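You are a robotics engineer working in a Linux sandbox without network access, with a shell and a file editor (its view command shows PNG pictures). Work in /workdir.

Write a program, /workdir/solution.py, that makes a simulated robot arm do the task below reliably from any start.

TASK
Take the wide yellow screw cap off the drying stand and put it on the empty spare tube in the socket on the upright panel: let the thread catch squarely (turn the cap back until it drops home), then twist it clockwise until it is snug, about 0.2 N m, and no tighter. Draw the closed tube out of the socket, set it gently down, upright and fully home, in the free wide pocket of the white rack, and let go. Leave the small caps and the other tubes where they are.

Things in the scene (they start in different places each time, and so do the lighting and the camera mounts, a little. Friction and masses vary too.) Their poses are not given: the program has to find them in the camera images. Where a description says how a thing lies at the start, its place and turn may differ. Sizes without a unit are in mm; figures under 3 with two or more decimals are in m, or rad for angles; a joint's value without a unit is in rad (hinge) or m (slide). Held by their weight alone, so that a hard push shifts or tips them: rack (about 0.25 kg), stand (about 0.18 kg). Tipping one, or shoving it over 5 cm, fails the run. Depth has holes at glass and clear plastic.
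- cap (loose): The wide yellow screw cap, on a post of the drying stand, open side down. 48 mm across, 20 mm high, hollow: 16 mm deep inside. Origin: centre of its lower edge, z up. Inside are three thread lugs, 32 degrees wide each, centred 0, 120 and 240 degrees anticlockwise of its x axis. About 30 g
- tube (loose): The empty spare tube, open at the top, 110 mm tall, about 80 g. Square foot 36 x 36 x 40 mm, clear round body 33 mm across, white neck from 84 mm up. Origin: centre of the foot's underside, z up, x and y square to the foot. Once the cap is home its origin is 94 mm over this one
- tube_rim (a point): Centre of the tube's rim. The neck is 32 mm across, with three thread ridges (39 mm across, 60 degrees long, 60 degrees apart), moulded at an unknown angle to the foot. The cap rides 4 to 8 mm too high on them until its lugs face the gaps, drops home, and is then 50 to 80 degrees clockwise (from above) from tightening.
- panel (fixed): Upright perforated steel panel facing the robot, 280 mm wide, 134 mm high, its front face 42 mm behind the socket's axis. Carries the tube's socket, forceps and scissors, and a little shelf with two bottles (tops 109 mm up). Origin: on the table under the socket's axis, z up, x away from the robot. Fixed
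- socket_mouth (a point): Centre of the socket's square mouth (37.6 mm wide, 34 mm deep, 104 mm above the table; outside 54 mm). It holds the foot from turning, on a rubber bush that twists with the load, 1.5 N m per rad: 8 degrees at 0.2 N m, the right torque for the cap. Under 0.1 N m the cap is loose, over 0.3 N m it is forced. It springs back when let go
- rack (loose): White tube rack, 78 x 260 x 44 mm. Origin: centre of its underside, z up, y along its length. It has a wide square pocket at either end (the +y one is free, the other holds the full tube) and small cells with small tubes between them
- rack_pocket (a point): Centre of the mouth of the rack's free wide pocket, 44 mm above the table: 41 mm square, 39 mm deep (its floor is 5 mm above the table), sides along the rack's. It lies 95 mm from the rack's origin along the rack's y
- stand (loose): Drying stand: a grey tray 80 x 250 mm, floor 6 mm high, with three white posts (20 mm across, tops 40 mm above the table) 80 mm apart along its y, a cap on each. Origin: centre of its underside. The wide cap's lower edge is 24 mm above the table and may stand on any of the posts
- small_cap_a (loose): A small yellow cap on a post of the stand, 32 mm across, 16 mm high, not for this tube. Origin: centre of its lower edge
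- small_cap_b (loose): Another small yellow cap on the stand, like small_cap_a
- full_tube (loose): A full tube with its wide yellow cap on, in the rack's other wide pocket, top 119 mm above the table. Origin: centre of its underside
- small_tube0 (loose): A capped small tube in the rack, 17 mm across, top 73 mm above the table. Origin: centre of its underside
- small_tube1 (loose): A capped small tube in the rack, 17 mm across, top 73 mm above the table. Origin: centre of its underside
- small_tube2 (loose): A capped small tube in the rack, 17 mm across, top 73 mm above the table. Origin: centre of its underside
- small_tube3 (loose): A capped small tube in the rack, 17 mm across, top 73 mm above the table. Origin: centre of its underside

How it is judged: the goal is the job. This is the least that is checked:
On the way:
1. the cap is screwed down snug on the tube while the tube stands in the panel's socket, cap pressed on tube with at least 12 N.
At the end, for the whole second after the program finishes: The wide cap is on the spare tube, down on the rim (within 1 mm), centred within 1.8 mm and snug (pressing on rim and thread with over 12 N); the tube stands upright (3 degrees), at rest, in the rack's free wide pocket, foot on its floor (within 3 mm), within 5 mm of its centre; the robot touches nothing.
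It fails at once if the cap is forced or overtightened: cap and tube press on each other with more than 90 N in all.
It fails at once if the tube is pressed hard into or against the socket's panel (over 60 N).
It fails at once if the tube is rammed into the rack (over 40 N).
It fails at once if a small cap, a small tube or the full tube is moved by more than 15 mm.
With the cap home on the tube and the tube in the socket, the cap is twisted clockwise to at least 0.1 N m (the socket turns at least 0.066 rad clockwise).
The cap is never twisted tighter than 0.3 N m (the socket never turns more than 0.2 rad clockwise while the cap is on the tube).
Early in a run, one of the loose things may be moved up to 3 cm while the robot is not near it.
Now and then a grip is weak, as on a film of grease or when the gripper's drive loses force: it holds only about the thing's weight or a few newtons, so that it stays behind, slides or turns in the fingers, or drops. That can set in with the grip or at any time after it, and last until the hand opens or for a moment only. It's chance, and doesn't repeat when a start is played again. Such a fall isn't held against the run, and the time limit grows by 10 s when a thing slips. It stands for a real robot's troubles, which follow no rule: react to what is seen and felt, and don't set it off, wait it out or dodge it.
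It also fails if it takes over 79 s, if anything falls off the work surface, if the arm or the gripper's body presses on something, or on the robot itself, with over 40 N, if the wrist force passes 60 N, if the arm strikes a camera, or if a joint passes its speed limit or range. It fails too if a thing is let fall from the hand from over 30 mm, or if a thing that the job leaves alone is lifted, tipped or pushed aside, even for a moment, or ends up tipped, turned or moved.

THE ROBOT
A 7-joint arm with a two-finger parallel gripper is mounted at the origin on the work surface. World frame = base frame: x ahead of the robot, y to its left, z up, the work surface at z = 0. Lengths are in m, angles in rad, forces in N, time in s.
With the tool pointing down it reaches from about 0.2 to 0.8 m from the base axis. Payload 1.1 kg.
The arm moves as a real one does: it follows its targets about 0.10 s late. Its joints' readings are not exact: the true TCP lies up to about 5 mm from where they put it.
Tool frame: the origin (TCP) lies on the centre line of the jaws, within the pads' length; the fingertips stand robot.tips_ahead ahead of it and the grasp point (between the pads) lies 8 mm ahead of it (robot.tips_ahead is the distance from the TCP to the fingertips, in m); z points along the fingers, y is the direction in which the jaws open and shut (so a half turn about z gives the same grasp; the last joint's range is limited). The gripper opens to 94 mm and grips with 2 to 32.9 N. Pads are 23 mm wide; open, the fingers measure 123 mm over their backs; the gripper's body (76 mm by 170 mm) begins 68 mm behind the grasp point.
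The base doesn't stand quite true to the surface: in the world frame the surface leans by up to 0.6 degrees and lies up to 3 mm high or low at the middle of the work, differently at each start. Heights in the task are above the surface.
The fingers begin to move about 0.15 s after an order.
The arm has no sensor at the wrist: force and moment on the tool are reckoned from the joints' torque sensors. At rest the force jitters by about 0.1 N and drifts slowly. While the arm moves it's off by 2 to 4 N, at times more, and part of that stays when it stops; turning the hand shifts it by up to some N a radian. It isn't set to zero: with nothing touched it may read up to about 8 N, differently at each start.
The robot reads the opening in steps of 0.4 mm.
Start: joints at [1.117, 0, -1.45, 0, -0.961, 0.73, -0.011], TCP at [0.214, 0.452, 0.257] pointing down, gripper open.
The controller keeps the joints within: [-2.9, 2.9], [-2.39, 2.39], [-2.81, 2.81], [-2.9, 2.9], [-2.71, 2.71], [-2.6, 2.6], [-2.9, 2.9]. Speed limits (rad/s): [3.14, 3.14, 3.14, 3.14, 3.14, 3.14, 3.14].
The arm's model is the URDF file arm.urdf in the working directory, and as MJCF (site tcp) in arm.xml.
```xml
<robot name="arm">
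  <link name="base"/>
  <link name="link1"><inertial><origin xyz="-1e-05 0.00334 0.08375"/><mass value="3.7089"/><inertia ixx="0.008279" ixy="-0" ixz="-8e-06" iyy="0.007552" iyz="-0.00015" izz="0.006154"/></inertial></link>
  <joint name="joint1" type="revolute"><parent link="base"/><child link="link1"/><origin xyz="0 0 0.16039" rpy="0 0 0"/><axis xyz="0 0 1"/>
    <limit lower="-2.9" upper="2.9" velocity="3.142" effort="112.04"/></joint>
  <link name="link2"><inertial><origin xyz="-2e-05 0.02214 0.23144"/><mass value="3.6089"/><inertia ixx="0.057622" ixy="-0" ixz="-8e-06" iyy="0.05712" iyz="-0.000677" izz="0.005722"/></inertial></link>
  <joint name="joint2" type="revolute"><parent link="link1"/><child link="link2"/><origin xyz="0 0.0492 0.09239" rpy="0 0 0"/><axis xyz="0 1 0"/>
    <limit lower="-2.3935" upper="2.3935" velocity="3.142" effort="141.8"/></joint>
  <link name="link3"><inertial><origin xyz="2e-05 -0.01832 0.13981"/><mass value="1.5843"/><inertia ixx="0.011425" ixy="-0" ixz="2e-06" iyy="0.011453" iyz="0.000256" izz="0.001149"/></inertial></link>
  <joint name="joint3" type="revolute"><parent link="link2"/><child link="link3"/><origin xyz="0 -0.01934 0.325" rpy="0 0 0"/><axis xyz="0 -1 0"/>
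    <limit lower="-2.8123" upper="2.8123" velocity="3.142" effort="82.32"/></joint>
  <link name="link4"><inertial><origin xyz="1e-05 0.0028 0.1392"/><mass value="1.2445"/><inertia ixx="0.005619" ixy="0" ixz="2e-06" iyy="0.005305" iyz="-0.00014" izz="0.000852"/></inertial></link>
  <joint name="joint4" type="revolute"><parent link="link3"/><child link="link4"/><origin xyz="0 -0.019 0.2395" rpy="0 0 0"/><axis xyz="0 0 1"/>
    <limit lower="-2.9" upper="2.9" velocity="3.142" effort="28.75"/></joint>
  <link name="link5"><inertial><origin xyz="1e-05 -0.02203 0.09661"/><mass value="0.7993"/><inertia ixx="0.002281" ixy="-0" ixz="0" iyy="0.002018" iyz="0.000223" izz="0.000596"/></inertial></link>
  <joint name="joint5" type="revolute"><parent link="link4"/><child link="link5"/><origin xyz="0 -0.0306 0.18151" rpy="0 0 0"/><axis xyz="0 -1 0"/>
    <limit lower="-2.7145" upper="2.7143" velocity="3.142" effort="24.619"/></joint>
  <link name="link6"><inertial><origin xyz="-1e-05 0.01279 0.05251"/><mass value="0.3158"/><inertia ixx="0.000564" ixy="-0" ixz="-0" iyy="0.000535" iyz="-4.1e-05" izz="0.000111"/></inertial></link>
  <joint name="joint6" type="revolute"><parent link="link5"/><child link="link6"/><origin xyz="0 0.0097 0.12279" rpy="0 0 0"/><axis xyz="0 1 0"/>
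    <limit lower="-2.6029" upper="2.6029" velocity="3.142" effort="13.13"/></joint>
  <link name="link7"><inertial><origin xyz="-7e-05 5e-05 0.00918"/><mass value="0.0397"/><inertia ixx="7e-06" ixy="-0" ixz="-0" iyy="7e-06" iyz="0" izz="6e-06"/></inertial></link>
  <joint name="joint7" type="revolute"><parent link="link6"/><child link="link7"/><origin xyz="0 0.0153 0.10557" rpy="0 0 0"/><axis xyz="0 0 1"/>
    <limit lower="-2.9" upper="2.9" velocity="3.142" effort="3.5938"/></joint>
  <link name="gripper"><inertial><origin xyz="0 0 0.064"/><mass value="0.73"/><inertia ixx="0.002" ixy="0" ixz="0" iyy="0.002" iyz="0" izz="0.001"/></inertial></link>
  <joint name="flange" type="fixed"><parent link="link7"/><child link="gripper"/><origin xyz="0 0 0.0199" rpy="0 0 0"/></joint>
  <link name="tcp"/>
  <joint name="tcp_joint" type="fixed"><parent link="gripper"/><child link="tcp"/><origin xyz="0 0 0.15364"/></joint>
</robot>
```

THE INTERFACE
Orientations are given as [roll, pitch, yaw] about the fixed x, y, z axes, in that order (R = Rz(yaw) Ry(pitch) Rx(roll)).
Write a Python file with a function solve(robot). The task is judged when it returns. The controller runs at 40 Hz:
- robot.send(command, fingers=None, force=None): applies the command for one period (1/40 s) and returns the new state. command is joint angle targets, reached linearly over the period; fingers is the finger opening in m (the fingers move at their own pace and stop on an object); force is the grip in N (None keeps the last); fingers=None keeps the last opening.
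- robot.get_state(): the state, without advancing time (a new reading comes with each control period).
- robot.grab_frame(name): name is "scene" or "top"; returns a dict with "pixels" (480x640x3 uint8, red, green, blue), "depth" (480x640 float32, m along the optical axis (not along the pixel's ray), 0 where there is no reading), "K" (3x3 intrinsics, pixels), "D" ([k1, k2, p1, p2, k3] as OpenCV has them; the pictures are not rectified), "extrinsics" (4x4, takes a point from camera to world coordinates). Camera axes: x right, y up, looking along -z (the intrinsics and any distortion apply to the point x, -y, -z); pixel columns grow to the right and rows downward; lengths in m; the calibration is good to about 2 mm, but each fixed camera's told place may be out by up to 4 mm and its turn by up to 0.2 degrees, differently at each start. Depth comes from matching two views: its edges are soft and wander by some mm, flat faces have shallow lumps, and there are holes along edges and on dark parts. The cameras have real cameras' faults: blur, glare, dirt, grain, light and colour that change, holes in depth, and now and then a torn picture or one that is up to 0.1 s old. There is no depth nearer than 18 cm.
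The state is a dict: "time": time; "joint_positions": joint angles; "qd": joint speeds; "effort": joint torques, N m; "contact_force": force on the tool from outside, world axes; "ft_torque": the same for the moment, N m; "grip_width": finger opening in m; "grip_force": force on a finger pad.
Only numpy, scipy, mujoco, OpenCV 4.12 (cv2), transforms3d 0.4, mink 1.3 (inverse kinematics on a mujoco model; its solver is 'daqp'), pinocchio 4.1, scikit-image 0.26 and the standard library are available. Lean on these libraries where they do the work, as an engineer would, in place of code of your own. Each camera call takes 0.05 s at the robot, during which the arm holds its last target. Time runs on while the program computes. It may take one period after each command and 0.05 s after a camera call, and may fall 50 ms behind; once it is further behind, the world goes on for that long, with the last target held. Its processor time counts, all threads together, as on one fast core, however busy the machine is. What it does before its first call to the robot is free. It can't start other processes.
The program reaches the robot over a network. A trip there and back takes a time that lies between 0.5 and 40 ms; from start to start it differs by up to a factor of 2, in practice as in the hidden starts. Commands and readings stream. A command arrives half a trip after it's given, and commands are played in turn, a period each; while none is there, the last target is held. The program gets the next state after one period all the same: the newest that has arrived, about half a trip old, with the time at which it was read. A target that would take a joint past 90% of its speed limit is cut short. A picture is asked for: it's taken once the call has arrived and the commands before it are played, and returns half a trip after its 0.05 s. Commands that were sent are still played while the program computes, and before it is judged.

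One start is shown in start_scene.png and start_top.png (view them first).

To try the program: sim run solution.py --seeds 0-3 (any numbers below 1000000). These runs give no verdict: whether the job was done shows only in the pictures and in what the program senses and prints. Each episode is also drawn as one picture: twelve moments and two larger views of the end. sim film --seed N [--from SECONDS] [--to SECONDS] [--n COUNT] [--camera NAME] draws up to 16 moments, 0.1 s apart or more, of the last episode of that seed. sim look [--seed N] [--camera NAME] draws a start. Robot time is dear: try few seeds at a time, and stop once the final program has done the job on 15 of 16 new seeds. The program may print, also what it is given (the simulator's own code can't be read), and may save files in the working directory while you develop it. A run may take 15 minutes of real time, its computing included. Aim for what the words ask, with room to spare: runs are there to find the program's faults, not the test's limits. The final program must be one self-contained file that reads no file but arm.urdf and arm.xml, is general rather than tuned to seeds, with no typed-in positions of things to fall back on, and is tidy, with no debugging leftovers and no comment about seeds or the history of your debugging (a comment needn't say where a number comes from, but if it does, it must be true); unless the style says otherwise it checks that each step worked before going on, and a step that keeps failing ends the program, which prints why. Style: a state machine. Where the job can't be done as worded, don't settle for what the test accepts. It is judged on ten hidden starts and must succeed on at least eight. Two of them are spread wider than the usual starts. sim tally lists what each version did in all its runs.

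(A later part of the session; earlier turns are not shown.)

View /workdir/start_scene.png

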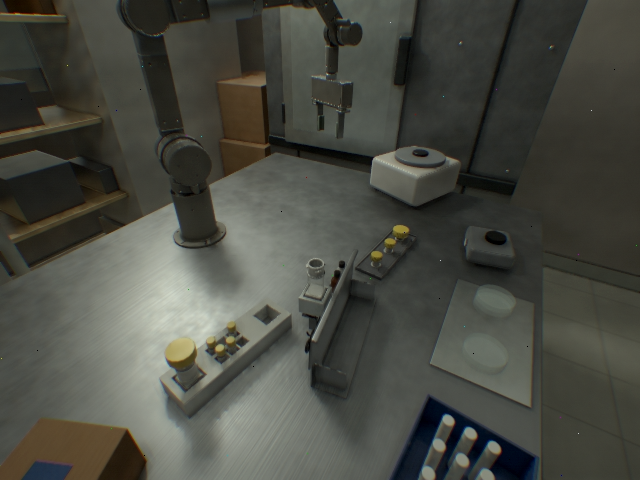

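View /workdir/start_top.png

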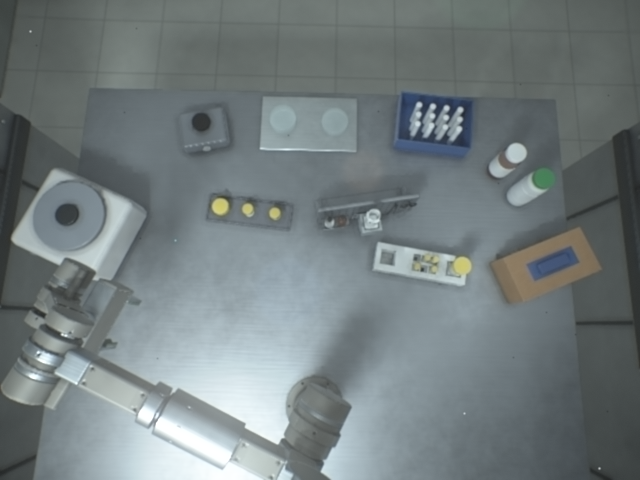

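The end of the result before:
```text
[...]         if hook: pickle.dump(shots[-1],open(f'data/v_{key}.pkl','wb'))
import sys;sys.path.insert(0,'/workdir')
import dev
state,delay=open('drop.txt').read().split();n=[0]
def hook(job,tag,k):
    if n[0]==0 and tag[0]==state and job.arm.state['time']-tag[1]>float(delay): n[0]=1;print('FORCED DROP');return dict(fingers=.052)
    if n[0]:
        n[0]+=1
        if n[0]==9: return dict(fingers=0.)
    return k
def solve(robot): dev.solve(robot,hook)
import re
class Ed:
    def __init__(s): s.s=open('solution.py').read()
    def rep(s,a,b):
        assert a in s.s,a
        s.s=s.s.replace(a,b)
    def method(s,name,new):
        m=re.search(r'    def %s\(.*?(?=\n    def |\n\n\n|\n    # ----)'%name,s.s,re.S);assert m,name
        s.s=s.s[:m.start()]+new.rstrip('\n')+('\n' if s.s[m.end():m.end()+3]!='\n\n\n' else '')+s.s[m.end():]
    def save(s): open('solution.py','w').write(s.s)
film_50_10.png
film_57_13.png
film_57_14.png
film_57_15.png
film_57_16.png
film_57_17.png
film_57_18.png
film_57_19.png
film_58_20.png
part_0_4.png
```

View /workdir/pics/film_58_20.png

```bash
cd /workdir && sed -n 930,995p solution.py; python -c "
import pickle,numpy as np
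np.set_printoptions(precision=1,suppress=True,linewidth=200)
L=pickle.load(open('data/log_224592.pkl','rb'))
for l in L[::8]:
    if 54<l['time']<72: print('%.1f'%l['time'],l['tag'],l['p']*1e3,'%.1f'%np.degrees(l['cyaw']),np.array(l['contact_force']),'%.1f'%(l['grip_width']*1e3),'%.1f'%l['grip_force'])
"
```

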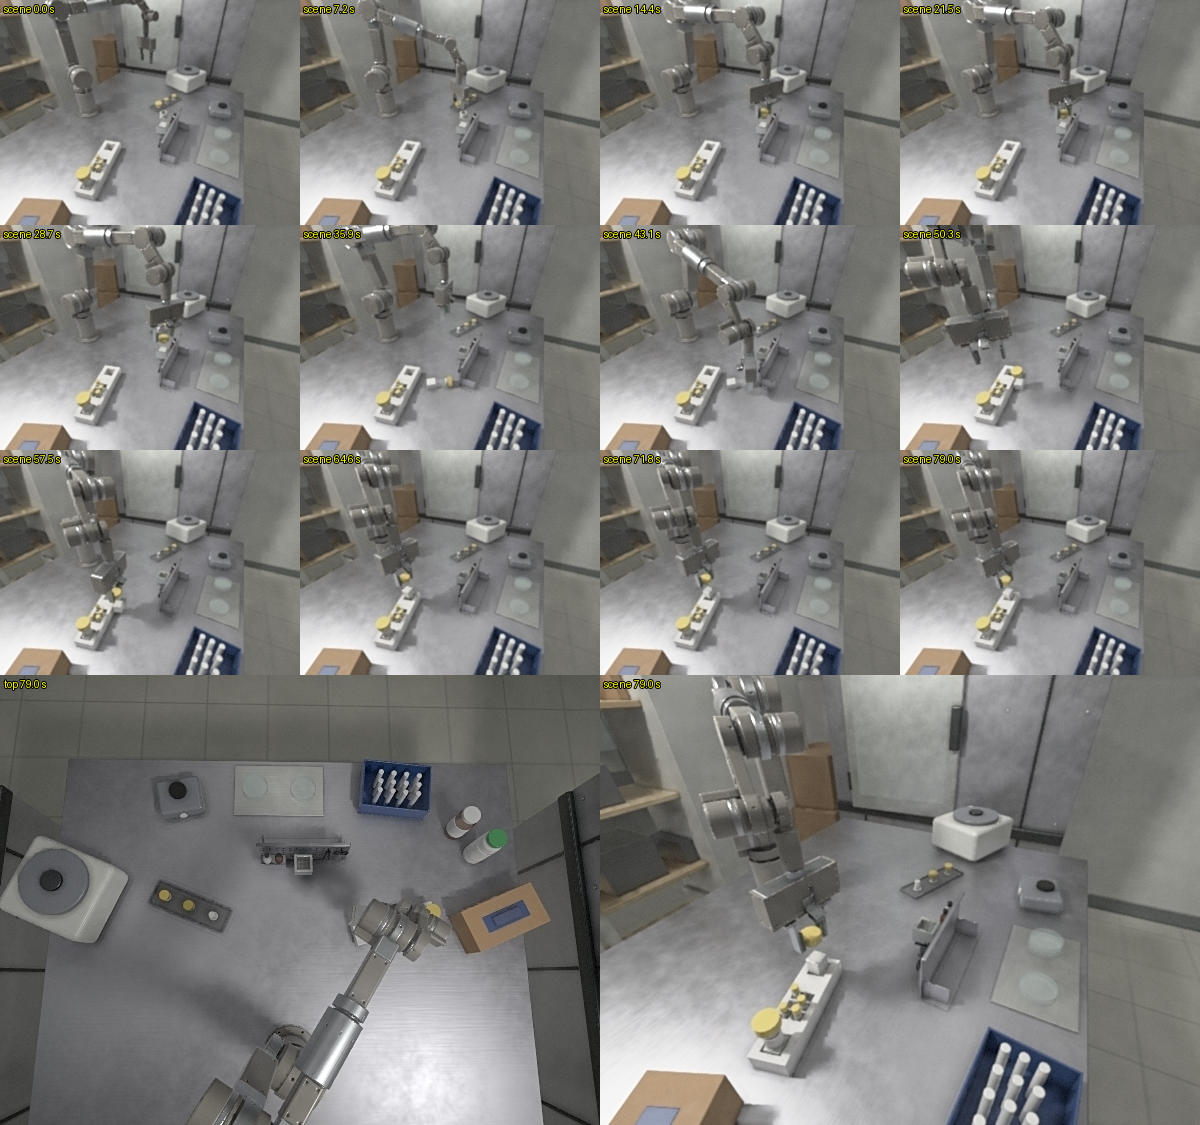

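```text
                bite = None
                if seen < STIR_TWIST:
                    return False
            else:
                bite = bite or (arm.yaw, seen)
            reckoned = bite[1] + SOCKET_SHARE * (bite[0] - arm.yaw) if bite else seen
            to_go = SNUG_TWIST - max((seen + reckoned) / 2, max(seen, reckoned) - np.radians(1))
            if to_go < np.radians(0.35):
                return True
            arm.twist(-min(to_go / 0.8, np.radians(2.5)), 5)
        return False

    # ---- states

    def survey(self):
        """Find the tube, the rack and the cap, and tie the two cameras together."""
        top, scene = self.look("top", 5), self.look("scene", 5)
        socket, rack = find_socket(top), find_rack(top)
        if socket is None or rack is None:
            raise StepFailed("the tube or the rack is not in sight", self.survey)
        rim_in_top, self.rim_xy = fit_rim(top, socket[0]), fit_rim(scene, socket[0])
        if rim_in_top is None or self.rim_xy is None:
            raise StepFailed("the tube's rim is not in sight", self.survey)

        pairs, offset = [(rim_in_top, self.rim_xy)], self.rim_xy - rim_in_top
        rack, _ = fit_rack(top, rack)
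        rack_in_scene, share = fit_rack(scene, rack + np.r_[offset, 0], 0.006)
        if share > 0.6:
            pairs += [(rack_point(rack, y), rack_point(rack_in_scene, y)) for y in (POCKET_Y, -POCKET_Y)]
        for xy, height, width in yellow_things(top):
            if abs(height - CAP_ON_STAND_H) < 0.008 and 0.024 < width < 0.06:
                size = (CAP_R, CAP_H) if width > 0.038 else (SMALL_CAP_R, SMALL_CAP_H)
                in_top, _ = fit_cap(top, xy, CAP_ON_STAND_H, *size)
                in_scene, share = fit_cap(scene, in_top + offset, CAP_ON_STAND_H, *size)
                if share > 0.8:
                    pairs.append((in_top, in_scene))
        self.registration = Registration(*zip(*pairs))
        self.say(f"DBG reg {[((self.registration.point(a)-b)*1e3).round(1).tolist() for a,b in pairs]}")

        self.panel_yaw = self.registration.pose(np.r_[socket])[2]
        self.gauge = SocketGauge(scene, self.rim_xy, self.panel_yaw)
        self.rack = self.measure_rack(top, scene)
        if self.rack is None or not self.locate_cap(top):
            raise StepFailed("the rack or the wide cap is not in sight", self.survey)
        return self.find_cap

    def find_cap(self):
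        """Look at the cap again from close by, with the arm to one side of the top camera's line of sight."""
        side = bearing(self.cap_xy)
        vantage = rot2(np.copysign(np.clip(0.75 - abs(side), 0, 0.25), side)) @ self.cap_xy
        self.rise()
        self.arm.step(fingers=OPENING)
        self.arm.move(self.point(vantage, TRAVEL_H), self.viewing_yaw(self.cap_xy, yaw_range(self.cap_xy).mean()))
        self.arm.wait(0.1)
        if not self.locate_cap(self.look("top")):
            raise StepFailed("the wide cap is not in sight", self.find_lost)
        return self.approach_cap

    def approach_cap(self):
        """Centre the open hand on the cap and come down round it."""
        xy, top = self.cap_xy, self.cap_top
        yaw = self.clearest_yaw(xy, self.grip_height(top), self.arm.yaw + np.radians(np.arange(-180, 180, 10)))
        self.say(f"DBG clearance {self.clearance(xy, self.grip_height(top), yaw)} turn {yaw-self.arm.yaw}")
        if self.clearance(xy, self.grip_height(top), yaw) == 0:
            raise StepFailed("there is no room for the hand round the cap", self.find_cap)
        scene = self.hover_and_calibrate(xy, top, yaw)
54.1 approach_cap [ 433.3 -256.7  156.8] -173.1 [ 7.8 -3.1  0.6] 73.9 0.0
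54.3 approach_cap [ 433.5 -256.8  156.4] -172.5 [ 8.5 -2.   1.3] 73.9 0.0
54.5 approach_cap [ 436.5 -258.6  155.9] -172.5 [ 9.  -1.7  0.6] 73.9 0.0
54.7 approach_cap [ 437.  -258.9  149.1] -172.5 [ 8.2 -1.9 -0. ] 73.9 0.0
54.9 approach_cap [ 436.5 -258.6  145.4] -172.5 [ 8.8 -2.2  0.8] 73.9 0.0
55.1 approach_cap [ 435.7 -258.1  136.2] -172.5 [ 8.2 -2.2  1.1] 73.9 0.0
55.3 approach_cap [ 435.6 -258.1  128.1] -172.5 [ 9.3 -2.6  0.1] 73.9 0.0
55.5 approach_cap [ 435.6 -258.1  120.2] -172.5 [ 8.3 -2.5  0.2] 73.9 0.0
55.7 approach_cap [ 435.4 -258.   112.6] -172.5 [ 8.2 -1.6  1.4] 73.9 0.0
55.9 approach_cap [ 435.7 -258.1  109.6] -172.5 [ 8.7 -2.1  0.5] 73.9 0.0
56.1 take_cap [ 435.5 -258.   107.5] -172.5 [ 9.1 -2.3  0.1] 73.9 0.0
56.3 take_cap [ 435.5 -258.   107.5] -172.5 [ 9.  -2.2 -0.4] 47.9 30.0
56.5 take_cap [ 435.6 -258.   107.5] -172.5 [ 9.1 -2.2 -0.5] 47.9 30.0
56.7 take_cap [ 435.6 -258.1  107.5] -172.5 [ 9.3 -2.3 -0.5] 47.9 30.0
56.9 take_cap [ 434.  -257.1  107.6] -172.5 [ 9.2 -1.2 -1.1] 47.9 30.0
57.1 take_cap [ 434.5 -257.4  111.8] -172.5 [ 8.2 -2.3 -0.5] 47.9 30.0
57.3 take_cap [ 435.3 -257.9  121.8] -172.5 [ 8.6 -3.6 -1.1] 47.9 30.0
57.5 bring_tube [ 435.7 -258.1  129.9] -172.5 [ 7.9 -1.6 -1.2] 47.9 30.0
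57.7 bring_tube [ 434.7 -257.5  151. ] -172.5 [ 9.1 -3.4 -0.5] 47.9 30.0
57.9 bring_tube [ 435.7 -258.1  199.8] -172.5 [ 8.  -2.7 -0.2] 47.9 30.0
58.1 bring_tube [ 436.4 -258.6  243.8] -172.5 [ 8.4 -2.2 -0.9] 47.9 30.0
58.3 bring_tube [ 436.  -258.3  257.5] -172.8 [ 8.8 -3.  -1.2] 47.9 30.0
58.5 bring_tube [ 429.2 -255.3  259.4] -179.6 [10.2 -2.4 -0.2] 47.9 30.0
58.7 bring_tube [ 392.7 -241.4  260.1] -188.9 [ 9.1 -2.5 -1.2] 47.9 30.0
58.9 bring_tube [ 368.6 -231.9  261.4] -190.6 [ 9.8 -3.6 -0.8] 47.9 30.0
59.1 bring_tube [ 364.6 -230.4  252. ] -190.6 [ 9.8 -3.9  0.3] 47.9 30.0
59.3 bring_tube [ 364.4 -230.6  216. ] -190.6 [ 8.7 -3.7 -1.1] 47.9 30.0
59.5 bring_tube [ 363.8 -230.3  188.8] -190.6 [ 8.4 -4.8 -0.7] 47.9 30.0
59.7 bring_tube [ 365.  -231.2  186.8] -190.6 [ 9.7 -4.   0.3] 47.9 30.0
60.3 insert_tube [ 365.3 -231.7  185.4] -190.6 [10.  -3.5  0.2] 47.9 30.0
60.5 insert_tube [ 365.4 -231.7  182.5] -190.6 [ 9.8 -3.6 -0.6] 47.9 30.0
60.7 insert_tube [ 363.1 -231.5  164.2] -190.6 [10.3 -4.1 -0.8] 47.9 30.0
60.9 insert_tube [ 362.5 -231.6  158. ] -190.6 [ 9.8 -4.1  0.2] 47.9 30.0
61.1 insert_tube [ 363.4 -232.2  157.6] -190.6 [ 9.9 -4.2  0.1] 47.9 30.0
61.3 insert_tube [ 363.  -231.9  154.7] -190.6 [10.2 -4.3 -0.2] 47.9 30.0
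61.5 insert_tube [ 362.9 -231.9  152.2] -190.6 [ 9.7 -4.2 -0.4] 47.9 30.0
61.7 insert_tube [ 363.2 -232.1  150.1] -190.6 [ 9.5 -4.   3. ] 47.9 30.0
61.9 insert_tube [ 363.7 -232.4  149.8] -190.6 [ 9.4 -3.   6.4] 47.9 30.0
62.1 insert_tube [ 363.2 -232.1  150.1] -190.6 [10.1 -3.8  3.2] 47.9 30.0
62.3 insert_tube [ 361.5 -231.   152.6] -190.6 [ 8.1 -3.1 -1.8] 47.9 30.0
62.5 insert_tube [ 364.1 -232.7  157.3] -190.6 [ 8.5 -3.6 -0.8] 47.9 30.0
62.7 insert_tube [ 365.8 -233.7  160.2] -190.6 [ 9.1 -4.9 -0.8] 47.9 30.0
62.9 insert_tube [ 365.6 -233.6  159.4] -190.6 [ 9.  -4.9 -0.6] 47.9 30.0
63.1 insert_tube [ 365.7 -234.2  157.8] -190.6 [ 9.6 -4.7 -1.3] 47.9 30.0
63.3 insert_tube [ 365.5 -234.3  154.2] -190.6 [10.4 -3.2 -0.3] 47.9 30.0
63.5 insert_tube [ 365.1 -234.1  150.6] -190.6 [ 9.7 -4.   0.1] 47.9 30.0
63.7 insert_tube [ 365.6 -234.3  150.3] -190.6 [ 8.3 -2.5  8.8] 47.9 30.0
63.9 insert_tube [ 365.2 -234.1  150.3] -190.6 [ 8.2 -3.5  6. ] 47.9 30.0
64.1 insert_tube [ 363.8 -233.2  152.7] -190.6 [ 9.5 -3.9 -1.3] 47.9 30.0
64.3 insert_tube [ 363.7 -233.1  157.3] -190.6 [ 9.5 -4.6 -1.2] 47.9 30.0
64.5 insert_tube [ 362.4 -232.3  161.5] -190.6 [ 9.7 -3.9 -1. ] 47.9 30.0
64.7 insert_tube [ 360.4 -231.   159. ] -190.6 [10.1 -3.3 -1.3] 47.9 30.0
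64.9 insert_tube [ 358.9 -230.1  156.4] -190.6 [ 9.7 -3.3 -0.8] 47.9 30.0
65.1 insert_tube [ 359.7 -230.2  154.6] -190.6 [10.2 -3.7 -1.1] 47.9 30.0
65.3 insert_tube [ 360.8 -229.9  152.4] -190.6 [10.5 -5.  -0.8] 47.9 30.0
65.5 insert_tube [ 361.8 -230.3  150.1] -190.6 [10.7 -3.6  5.5] 47.9 30.0
65.7 insert_tube [ 362.2 -230.4  150. ] -190.6 [11.2 -3.7  7.3] 47.9 30.0
65.9 insert_tube [ 359.4 -228.7  150.9] -190.6 [ 9.8 -5.1 -1.8] 47.9 30.0
66.1 insert_tube [ 360.3 -229.3  154.7] -190.6 [ 9.2 -3.5 -1.2] 47.9 30.0
66.3 insert_tube [ 365.2 -231.1  160.3] -190.6 [ 9.7 -3.3 -0.7] 47.9 30.0
66.5 insert_tube [ 366.2 -231.   159.4] -190.6 [10.7 -3.4 -1.4] 47.9 30.0
66.7 insert_tube [ 365.9 -230.9  158.3] -190.6 [10.6 -3.7 -1.5] 47.9 30.0
66.9 insert_tube [ 366.5 -231.3  157.3] -190.6 [10.2 -4.3 -0.8] 47.9 30.0
67.1 insert_tube [ 366.1 -231.   153.1] -190.6 [10.4 -3.8 -0.7] 47.9 30.0
67.3 insert_tube [ 366.1 -231.   150.3] -190.6 [ 9.  -3.7  5.1] 47.9 30.0
67.5 insert_tube [ 366.5 -231.3  150.2] -190.6 [ 8.5 -3.6  7.5] 47.9 30.0
67.7 insert_tube [ 365.7 -230.7  150.5] -190.6 [ 9.7 -4.6 -0.7] 47.9 30.0
67.9 insert_tube [ 364.7 -230.1  153.4] -190.6 [ 9.2 -4.7  0.1] 47.9 30.0
68.1 insert_tube [ 364.5 -230.   157.9] -190.6 [ 9.7 -3.  -0.9] 47.9 30.0
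68.3 insert_tube [ 363.2 -232.3  161.2] -190.6 [ 9.5 -3.7 -0.1] 47.9 30.0
68.5 insert_tube [ 360.8 -232.5  158.9] -190.6 [ 9.1 -4.4 -0.3] 47.9 30.0
68.7 insert_tube [ 359.  -231.9  156. ] -190.6 [ 9.1 -4.5 -0.3] 47.9 30.0
68.9 insert_tube [ 359.8 -232.5  154.1] -190.6 [ 9.  -3.1 -0.8] 47.9 30.0
69.1 insert_tube [ 360.2 -232.8  151.7] -190.6 [ 8.6 -3.3  0.1] 47.9 30.0
69.3 insert_tube [ 361.2 -233.3  150.1] -190.6 [10.1 -1.3 10.1] 47.9 30.0
69.5 insert_tube [ 361.1 -233.3  150.1] -190.6 [10.3 -1.7 10. ] 47.9 30.0
69.7 insert_tube [ 358.5 -231.7  152.1] -190.6 [ 9.6 -3.2 -1.3] 47.9 30.0
69.9 insert_tube [ 359.6 -232.4  155.3] -190.6 [10.  -3.9 -0.7] 47.9 30.0
70.1 insert_tube [ 361.5 -231.7  157.4] -190.6 [ 9.8 -4.2 -0.9] 47.9 30.0
70.3 insert_tube [ 362.9 -229.8  158. ] -190.6 [ 9.2 -4.3 -1.9] 47.9 30.0
70.5 insert_tube [ 363.4 -229.1  158.2] -190.6 [ 8.7 -4.7 -1.5] 47.9 30.0
70.7 insert_tube [ 364.7 -229.6  157.4] -190.6 [ 9.3 -5.  -0.7] 47.9 30.0
70.9 insert_tube [ 364.1 -229.2  153.8] -190.6 [ 9.  -4.3 -1.1] 47.9 30.0
71.1 insert_tube [ 364.  -229.1  150.9] -190.6 [ 8.9 -4.4 -0.8] 47.9 30.0
71.3 insert_tube [ 364.9 -229.7  150.1] -190.6 [ 8.1 -4.6  9.7] 47.9 30.0
71.5 insert_tube [ 364.3 -229.3  150.3] -190.6 [ 9.4 -4.8  2. ] 47.9 30.0
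71.7 insert_tube [ 362.5 -228.2  153.5] -190.6 [10.7 -4.5 -1. ] 47.9 30.0
71.9 insert_tube [ 364.  -229.1  156.8] -190.6 [11.1 -5.  -0.9] 47.9 30.0
```

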